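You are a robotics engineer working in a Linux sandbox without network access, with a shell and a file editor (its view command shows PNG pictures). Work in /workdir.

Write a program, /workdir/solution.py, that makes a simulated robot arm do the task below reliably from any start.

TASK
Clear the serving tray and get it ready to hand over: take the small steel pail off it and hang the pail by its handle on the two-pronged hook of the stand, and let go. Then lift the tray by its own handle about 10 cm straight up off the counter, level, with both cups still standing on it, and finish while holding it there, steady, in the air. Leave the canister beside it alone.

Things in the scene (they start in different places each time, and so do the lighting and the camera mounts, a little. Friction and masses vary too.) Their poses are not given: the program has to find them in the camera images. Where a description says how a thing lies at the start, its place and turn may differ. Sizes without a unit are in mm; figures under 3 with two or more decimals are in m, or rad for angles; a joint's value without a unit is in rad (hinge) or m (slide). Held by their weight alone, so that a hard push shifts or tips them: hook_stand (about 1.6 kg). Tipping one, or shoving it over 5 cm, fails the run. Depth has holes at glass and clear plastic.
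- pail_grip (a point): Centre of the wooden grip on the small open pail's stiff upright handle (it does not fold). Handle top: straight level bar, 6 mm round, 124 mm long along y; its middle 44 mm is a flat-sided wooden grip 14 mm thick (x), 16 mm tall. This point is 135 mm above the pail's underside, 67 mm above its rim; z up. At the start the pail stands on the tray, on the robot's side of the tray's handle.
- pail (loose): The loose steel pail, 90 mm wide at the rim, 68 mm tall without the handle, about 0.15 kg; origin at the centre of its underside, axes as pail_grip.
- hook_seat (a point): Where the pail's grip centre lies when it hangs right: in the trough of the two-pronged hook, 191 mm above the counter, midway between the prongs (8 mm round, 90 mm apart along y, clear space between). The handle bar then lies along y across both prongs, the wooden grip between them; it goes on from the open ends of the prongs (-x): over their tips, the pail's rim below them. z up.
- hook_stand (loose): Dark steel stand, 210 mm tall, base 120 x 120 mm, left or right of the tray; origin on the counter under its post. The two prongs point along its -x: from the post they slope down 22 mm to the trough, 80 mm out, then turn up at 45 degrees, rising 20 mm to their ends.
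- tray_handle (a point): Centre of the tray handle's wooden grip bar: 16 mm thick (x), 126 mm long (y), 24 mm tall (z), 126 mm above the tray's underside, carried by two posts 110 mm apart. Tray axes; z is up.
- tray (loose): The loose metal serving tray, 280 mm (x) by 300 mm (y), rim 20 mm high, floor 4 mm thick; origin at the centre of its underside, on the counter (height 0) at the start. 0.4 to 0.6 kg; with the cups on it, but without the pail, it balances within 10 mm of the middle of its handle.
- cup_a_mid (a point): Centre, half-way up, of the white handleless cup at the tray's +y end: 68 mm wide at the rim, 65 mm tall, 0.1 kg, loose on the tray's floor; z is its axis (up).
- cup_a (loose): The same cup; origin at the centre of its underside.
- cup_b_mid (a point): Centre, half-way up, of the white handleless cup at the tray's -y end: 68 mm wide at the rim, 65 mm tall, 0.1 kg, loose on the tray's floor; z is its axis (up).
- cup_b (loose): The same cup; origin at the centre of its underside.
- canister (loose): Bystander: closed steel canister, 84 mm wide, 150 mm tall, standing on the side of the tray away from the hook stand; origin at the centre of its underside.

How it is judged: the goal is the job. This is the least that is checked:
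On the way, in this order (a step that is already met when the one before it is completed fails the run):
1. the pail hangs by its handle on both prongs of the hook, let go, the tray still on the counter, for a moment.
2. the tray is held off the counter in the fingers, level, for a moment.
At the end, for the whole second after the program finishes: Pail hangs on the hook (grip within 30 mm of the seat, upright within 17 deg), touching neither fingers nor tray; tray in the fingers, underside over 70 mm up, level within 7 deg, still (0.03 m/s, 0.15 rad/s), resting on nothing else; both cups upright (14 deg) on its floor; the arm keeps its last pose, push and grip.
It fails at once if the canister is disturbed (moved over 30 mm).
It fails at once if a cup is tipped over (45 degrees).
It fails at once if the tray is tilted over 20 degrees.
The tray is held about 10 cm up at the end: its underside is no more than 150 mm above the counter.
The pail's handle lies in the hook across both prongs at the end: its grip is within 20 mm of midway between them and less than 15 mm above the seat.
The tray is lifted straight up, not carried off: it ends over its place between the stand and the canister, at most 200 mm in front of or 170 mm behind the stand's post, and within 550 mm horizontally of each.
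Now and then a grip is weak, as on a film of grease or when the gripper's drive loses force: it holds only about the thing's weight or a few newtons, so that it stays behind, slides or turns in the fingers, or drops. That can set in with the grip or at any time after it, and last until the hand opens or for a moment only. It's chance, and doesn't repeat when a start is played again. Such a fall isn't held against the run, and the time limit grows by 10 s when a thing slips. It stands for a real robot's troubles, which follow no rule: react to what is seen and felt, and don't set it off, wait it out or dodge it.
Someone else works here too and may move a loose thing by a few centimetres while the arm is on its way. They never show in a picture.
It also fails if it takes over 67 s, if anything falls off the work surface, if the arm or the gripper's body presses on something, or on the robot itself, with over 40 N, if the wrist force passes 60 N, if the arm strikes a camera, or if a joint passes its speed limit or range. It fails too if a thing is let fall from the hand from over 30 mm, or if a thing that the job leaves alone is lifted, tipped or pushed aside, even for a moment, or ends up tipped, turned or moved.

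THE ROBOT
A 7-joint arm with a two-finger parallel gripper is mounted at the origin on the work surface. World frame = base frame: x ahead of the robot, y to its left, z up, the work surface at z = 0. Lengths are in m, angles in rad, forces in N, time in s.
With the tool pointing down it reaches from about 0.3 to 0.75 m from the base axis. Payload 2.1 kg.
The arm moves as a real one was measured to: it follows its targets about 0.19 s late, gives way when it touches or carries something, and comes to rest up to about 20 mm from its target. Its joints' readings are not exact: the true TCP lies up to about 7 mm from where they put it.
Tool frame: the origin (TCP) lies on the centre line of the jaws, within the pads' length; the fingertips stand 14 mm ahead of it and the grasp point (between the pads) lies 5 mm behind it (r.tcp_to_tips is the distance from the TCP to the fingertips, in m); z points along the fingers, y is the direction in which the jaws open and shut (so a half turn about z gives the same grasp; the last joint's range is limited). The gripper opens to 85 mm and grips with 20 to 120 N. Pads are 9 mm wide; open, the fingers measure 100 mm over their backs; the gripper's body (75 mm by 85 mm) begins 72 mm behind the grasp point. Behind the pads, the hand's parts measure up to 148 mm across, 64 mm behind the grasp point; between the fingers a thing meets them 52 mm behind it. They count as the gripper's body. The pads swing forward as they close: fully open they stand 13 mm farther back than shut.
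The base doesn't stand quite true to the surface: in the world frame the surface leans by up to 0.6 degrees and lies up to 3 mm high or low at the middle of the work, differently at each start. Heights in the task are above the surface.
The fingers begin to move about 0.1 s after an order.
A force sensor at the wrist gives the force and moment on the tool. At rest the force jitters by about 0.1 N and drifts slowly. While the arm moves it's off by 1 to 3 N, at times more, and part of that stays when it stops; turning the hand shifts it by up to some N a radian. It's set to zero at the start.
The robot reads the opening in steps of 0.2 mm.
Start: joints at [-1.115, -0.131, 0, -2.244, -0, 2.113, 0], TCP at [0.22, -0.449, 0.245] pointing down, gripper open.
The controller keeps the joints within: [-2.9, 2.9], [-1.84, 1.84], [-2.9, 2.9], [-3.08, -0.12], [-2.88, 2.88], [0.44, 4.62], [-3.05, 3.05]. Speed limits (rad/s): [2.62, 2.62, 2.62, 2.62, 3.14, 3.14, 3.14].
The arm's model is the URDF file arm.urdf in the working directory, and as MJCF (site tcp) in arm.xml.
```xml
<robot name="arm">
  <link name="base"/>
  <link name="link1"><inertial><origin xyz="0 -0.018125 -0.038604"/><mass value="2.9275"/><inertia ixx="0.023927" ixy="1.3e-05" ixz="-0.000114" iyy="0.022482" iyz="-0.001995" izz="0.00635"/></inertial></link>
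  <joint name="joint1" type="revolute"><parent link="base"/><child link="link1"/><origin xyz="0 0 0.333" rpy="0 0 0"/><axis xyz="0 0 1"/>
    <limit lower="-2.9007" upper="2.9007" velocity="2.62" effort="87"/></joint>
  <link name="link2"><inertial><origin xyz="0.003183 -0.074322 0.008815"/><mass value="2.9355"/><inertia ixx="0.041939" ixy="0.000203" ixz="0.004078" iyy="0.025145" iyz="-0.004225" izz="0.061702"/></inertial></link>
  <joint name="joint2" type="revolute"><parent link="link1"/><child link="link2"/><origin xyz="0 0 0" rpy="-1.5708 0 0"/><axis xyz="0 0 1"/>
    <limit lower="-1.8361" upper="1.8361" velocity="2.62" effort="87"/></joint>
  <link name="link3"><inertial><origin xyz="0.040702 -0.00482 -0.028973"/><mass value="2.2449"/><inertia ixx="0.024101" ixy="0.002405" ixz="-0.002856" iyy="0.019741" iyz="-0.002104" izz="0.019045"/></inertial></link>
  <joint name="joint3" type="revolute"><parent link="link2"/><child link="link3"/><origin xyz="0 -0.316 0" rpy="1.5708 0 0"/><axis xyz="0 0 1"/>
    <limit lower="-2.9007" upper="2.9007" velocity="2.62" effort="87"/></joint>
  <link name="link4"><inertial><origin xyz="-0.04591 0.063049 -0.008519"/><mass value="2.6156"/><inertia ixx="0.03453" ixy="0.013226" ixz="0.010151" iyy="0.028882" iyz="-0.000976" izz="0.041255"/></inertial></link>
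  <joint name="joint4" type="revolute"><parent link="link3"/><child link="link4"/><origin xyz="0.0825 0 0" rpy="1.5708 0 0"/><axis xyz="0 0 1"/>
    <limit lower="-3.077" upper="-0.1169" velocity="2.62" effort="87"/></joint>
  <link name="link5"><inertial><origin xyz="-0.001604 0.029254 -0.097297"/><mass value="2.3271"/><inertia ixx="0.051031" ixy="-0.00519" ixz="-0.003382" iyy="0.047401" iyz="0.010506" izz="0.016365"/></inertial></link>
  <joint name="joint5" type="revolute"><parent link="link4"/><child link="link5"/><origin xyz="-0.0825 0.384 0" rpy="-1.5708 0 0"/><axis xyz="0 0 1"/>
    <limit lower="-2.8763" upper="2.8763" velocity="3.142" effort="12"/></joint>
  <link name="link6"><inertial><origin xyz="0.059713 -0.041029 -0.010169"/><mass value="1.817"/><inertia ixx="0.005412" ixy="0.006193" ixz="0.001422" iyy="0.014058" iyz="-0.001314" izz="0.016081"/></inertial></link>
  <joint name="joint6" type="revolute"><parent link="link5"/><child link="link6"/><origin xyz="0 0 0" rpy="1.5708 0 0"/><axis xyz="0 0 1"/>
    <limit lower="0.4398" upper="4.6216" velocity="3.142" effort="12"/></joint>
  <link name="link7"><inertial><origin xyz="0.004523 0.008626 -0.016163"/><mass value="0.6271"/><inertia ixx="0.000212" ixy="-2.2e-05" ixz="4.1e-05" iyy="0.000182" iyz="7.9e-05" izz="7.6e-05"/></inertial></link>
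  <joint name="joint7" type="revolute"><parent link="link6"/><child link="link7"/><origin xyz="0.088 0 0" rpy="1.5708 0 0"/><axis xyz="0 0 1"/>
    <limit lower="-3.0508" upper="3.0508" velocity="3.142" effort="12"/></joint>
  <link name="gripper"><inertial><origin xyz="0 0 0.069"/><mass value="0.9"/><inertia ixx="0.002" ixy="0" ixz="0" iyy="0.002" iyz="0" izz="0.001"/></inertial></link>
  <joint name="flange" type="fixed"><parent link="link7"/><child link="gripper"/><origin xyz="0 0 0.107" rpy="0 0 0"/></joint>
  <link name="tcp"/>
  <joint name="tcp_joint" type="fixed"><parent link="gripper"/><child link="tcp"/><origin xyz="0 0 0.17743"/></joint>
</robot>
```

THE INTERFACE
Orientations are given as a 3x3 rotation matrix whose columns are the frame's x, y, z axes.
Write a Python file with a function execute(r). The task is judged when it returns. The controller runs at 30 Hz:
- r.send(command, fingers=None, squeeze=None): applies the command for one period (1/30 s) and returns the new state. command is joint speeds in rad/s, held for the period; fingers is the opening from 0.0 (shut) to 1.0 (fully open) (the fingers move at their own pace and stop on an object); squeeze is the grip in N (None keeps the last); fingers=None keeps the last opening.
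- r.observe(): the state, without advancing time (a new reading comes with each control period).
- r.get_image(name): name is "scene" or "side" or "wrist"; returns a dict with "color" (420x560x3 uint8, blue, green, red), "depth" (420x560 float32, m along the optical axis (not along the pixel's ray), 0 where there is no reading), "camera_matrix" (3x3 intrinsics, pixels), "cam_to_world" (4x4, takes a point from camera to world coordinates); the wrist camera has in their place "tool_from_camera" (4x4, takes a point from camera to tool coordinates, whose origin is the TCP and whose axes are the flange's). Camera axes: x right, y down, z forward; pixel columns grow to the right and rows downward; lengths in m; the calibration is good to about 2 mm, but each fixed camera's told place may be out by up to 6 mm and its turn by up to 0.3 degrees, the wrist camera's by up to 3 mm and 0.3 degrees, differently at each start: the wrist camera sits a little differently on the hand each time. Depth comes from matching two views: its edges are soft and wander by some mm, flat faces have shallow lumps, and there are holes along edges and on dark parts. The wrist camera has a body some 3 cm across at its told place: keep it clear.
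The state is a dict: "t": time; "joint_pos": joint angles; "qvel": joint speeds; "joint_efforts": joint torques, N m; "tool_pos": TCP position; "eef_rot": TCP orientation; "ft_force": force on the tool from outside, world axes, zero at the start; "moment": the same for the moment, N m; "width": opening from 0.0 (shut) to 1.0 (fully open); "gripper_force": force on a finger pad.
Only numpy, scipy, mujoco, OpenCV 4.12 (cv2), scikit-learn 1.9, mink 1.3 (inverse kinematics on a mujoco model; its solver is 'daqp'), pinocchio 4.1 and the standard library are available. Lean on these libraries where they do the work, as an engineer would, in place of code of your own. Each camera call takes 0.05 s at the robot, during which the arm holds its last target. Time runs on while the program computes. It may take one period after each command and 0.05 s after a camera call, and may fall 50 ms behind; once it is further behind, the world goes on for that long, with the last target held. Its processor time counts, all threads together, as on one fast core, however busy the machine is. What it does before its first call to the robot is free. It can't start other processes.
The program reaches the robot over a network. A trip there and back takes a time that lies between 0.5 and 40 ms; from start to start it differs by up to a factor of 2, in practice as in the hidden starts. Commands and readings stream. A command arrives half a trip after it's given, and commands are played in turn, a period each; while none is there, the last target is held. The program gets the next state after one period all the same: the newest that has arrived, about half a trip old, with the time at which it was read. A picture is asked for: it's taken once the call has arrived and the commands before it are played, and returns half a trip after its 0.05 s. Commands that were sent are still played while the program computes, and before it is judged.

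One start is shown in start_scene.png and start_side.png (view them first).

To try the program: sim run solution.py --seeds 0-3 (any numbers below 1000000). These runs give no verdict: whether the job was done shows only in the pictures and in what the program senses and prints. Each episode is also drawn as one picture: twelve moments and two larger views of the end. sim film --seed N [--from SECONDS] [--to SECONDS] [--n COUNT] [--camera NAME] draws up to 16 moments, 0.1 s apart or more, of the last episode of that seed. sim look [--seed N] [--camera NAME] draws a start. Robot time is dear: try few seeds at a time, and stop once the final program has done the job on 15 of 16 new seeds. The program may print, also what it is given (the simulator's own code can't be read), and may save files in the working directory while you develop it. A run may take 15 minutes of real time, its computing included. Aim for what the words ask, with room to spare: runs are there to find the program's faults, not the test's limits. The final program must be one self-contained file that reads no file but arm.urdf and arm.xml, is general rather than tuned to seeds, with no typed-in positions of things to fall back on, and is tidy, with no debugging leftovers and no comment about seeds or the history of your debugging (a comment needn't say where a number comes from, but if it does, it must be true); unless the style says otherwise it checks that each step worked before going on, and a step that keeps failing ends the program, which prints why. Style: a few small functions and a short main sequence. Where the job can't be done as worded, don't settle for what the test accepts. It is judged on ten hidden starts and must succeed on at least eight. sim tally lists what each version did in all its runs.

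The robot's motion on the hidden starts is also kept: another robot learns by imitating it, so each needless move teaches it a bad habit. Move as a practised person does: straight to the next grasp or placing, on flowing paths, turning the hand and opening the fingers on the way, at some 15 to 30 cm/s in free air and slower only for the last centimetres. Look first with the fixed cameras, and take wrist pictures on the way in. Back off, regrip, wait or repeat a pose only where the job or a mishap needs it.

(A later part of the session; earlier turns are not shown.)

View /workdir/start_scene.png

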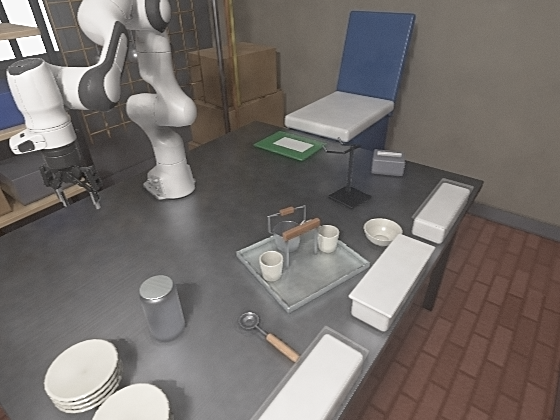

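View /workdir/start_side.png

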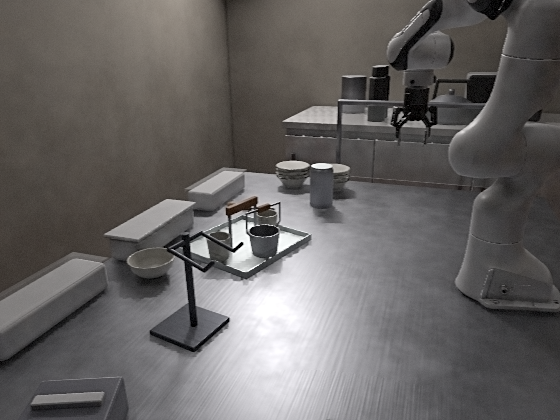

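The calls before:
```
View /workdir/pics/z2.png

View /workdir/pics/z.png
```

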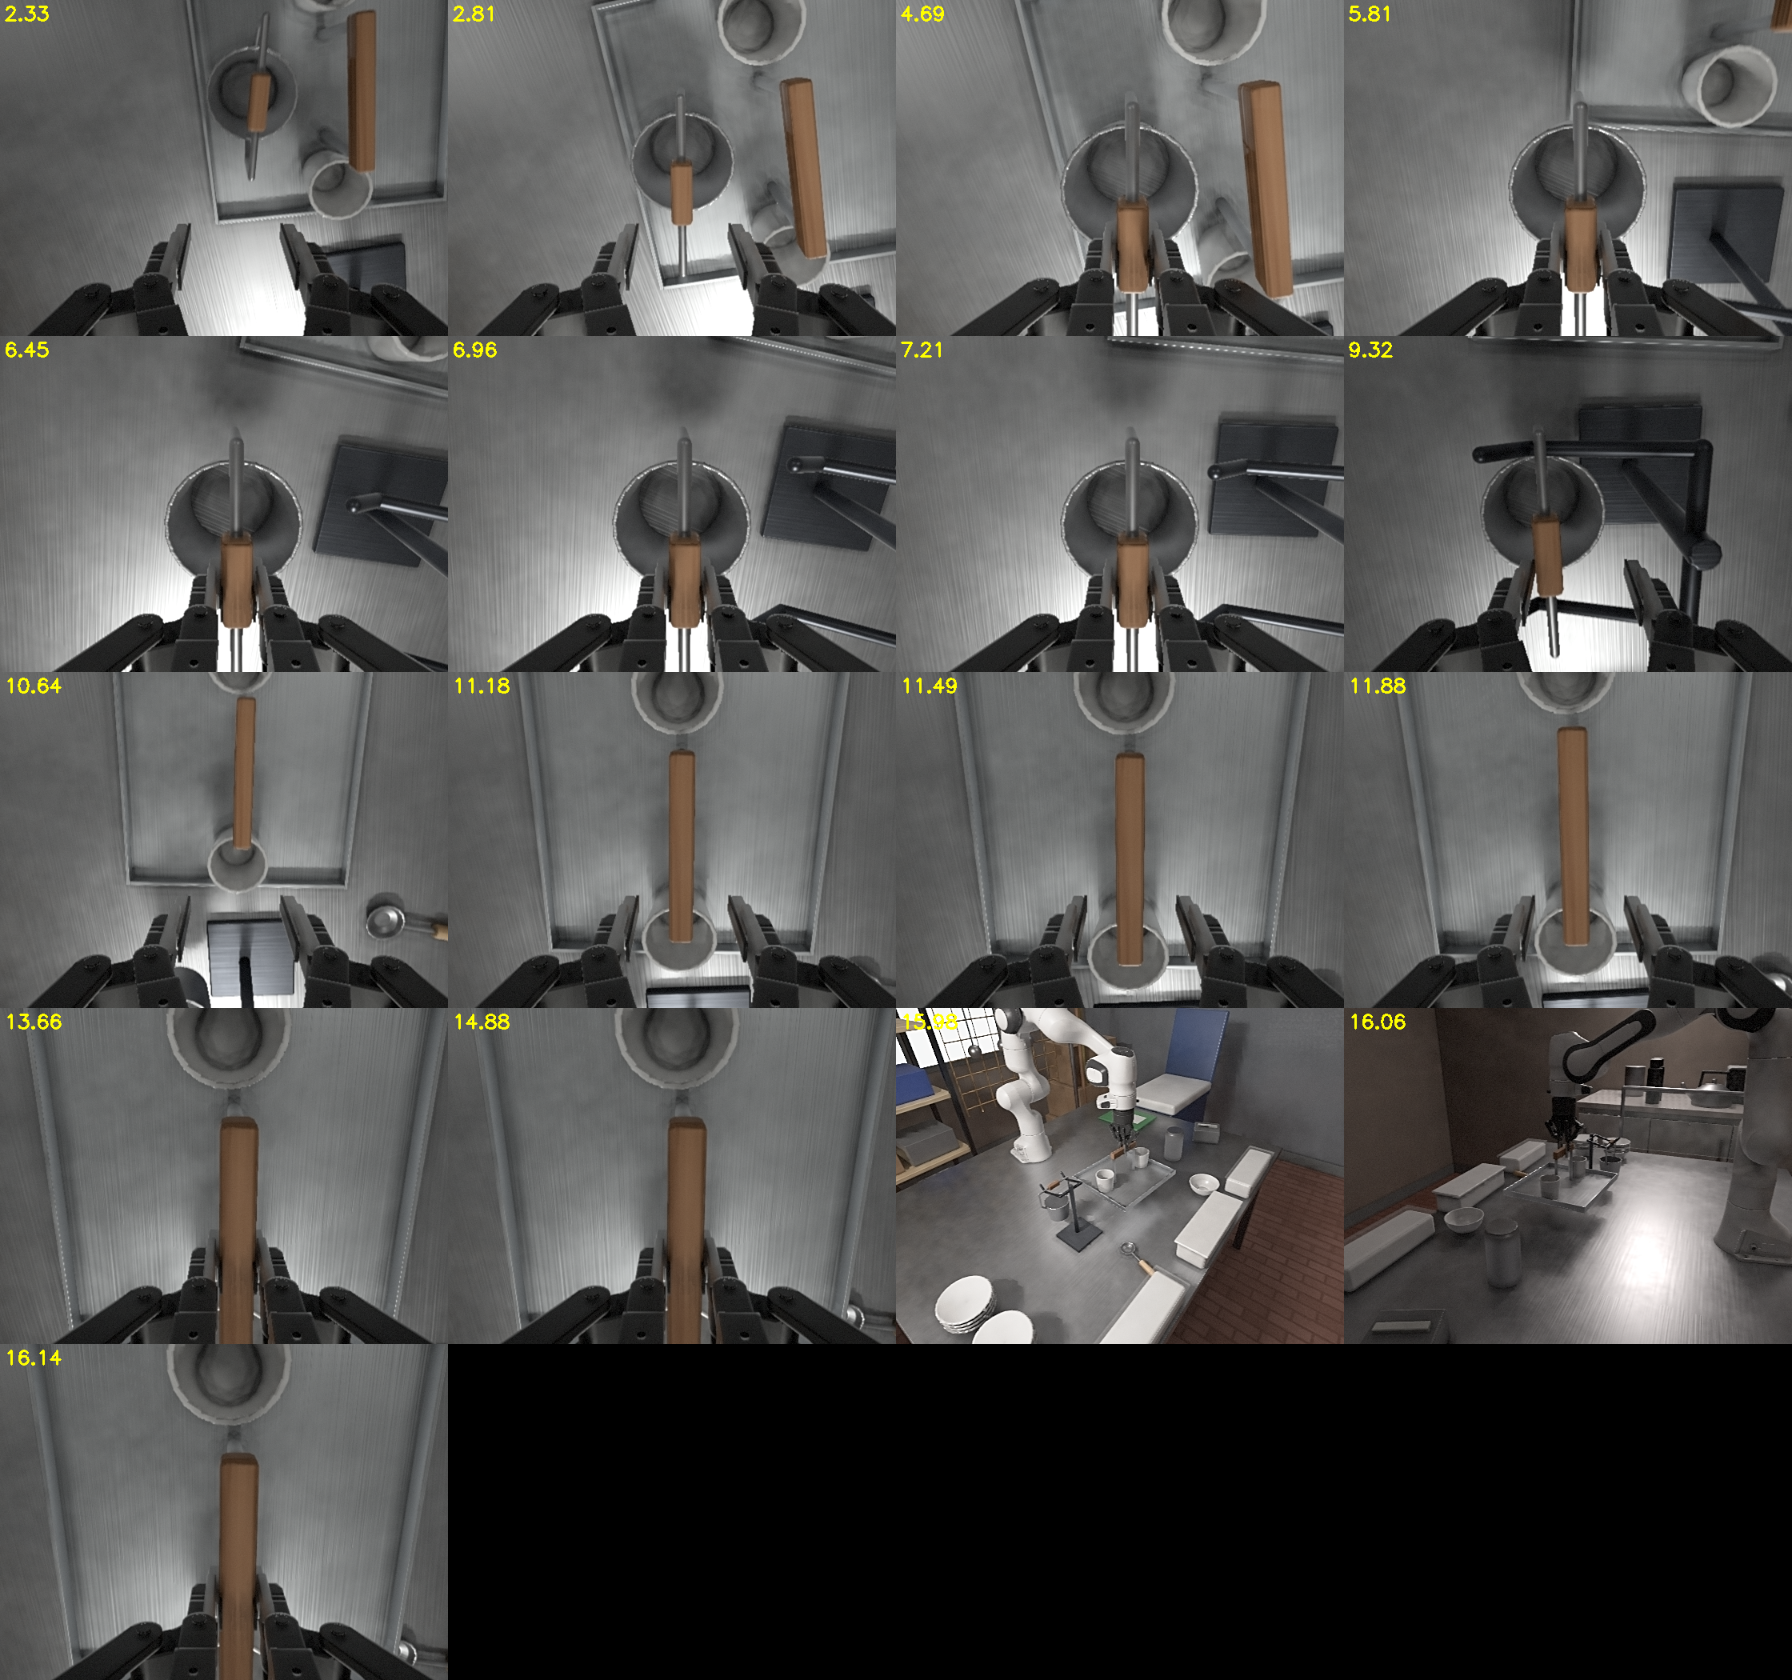

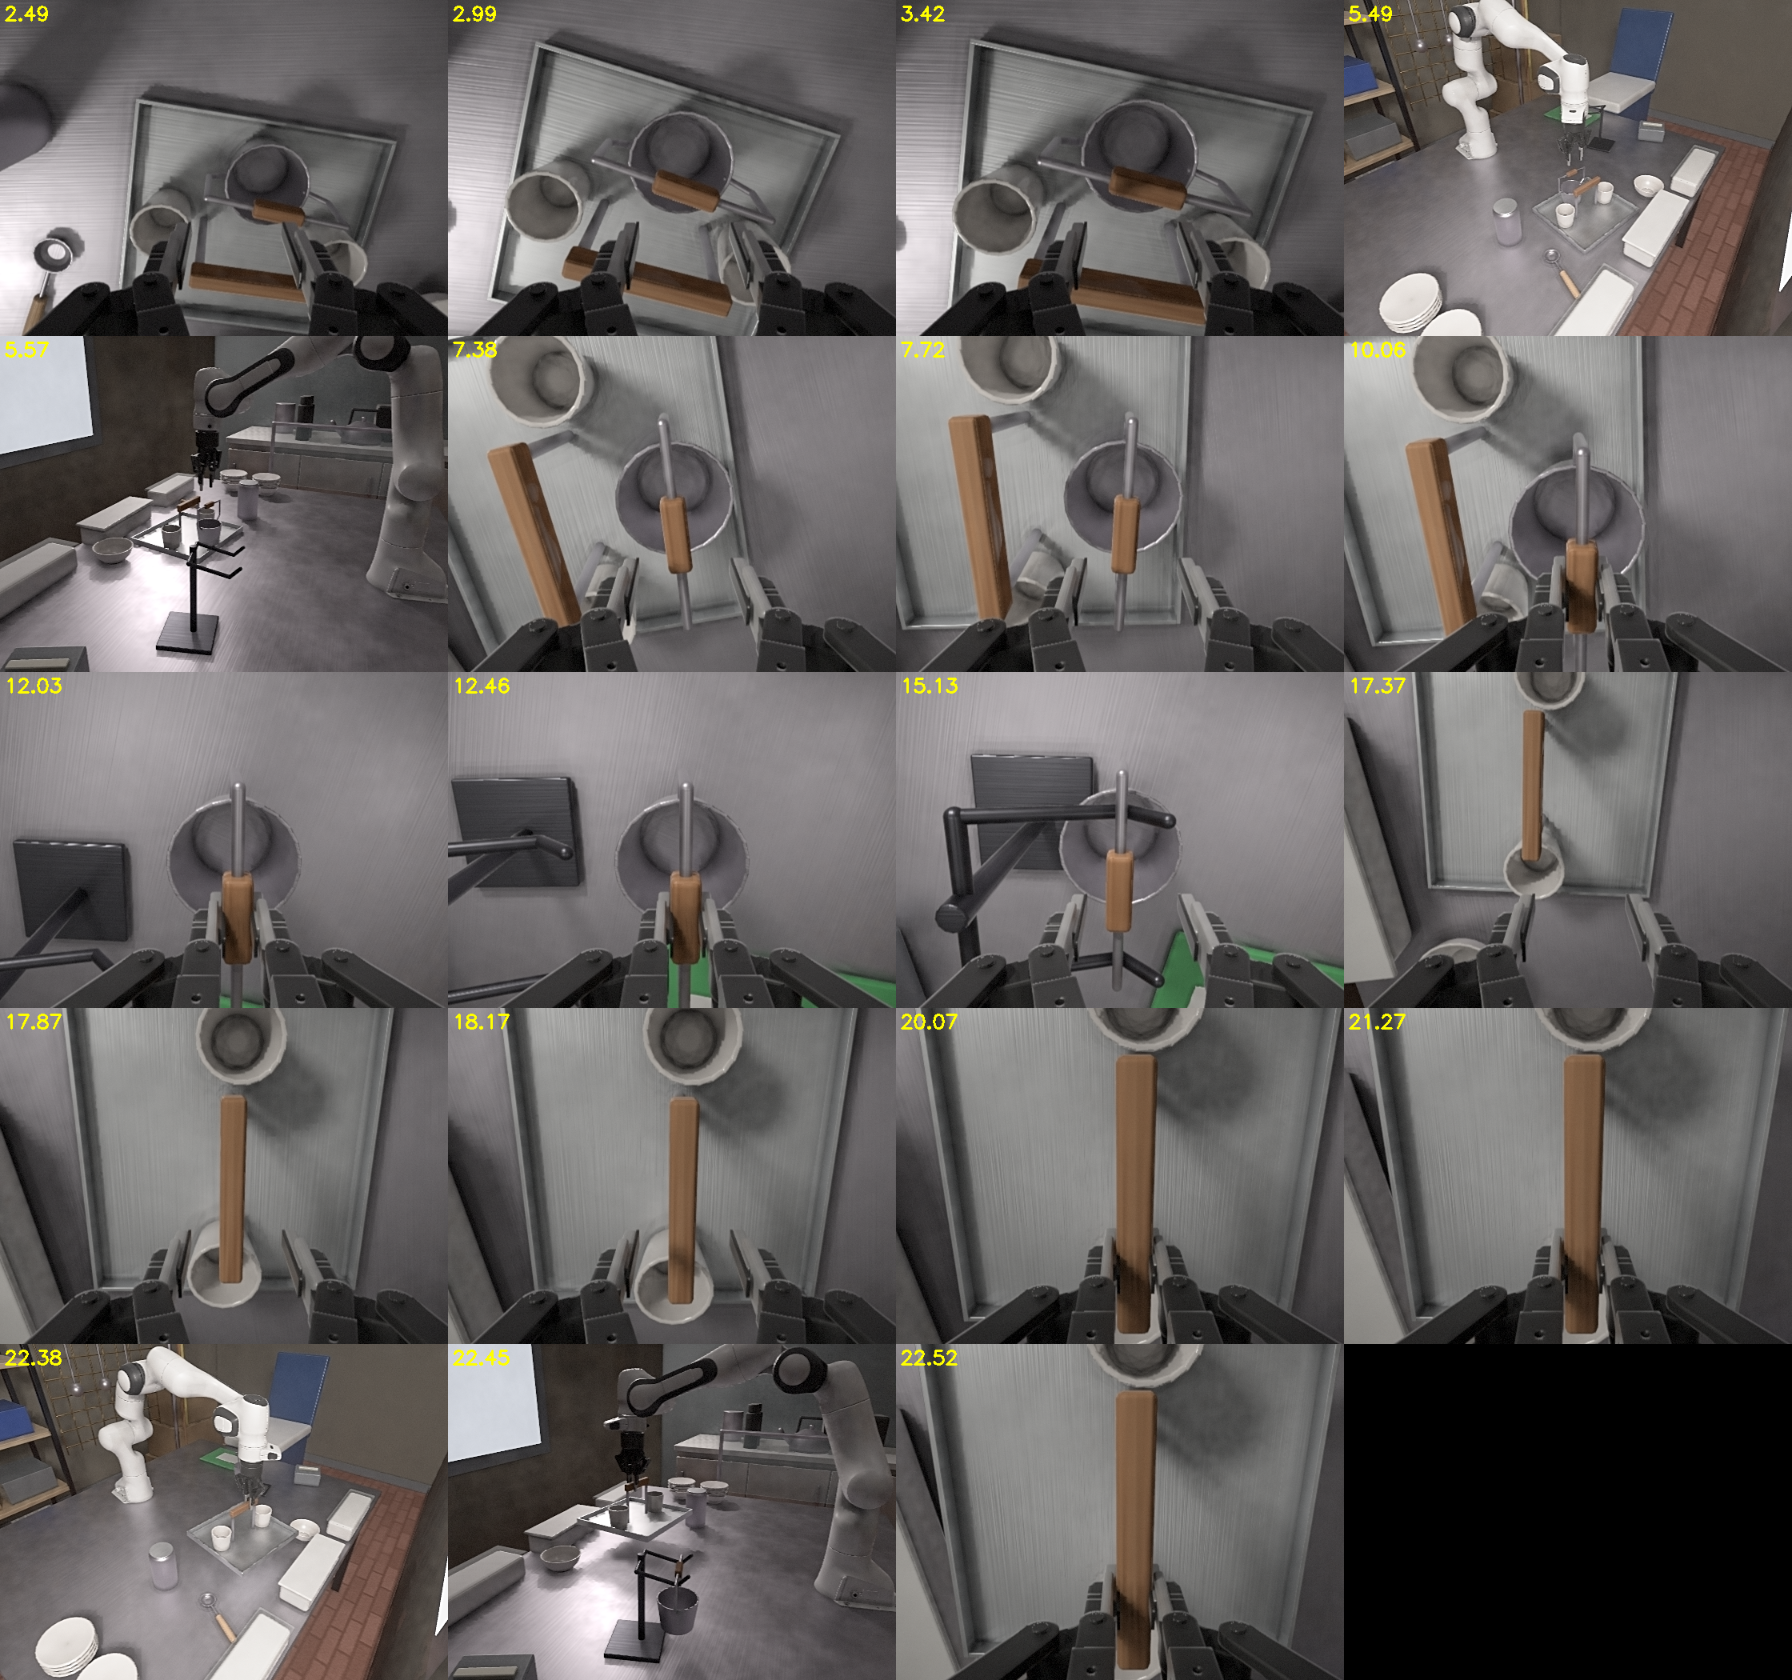

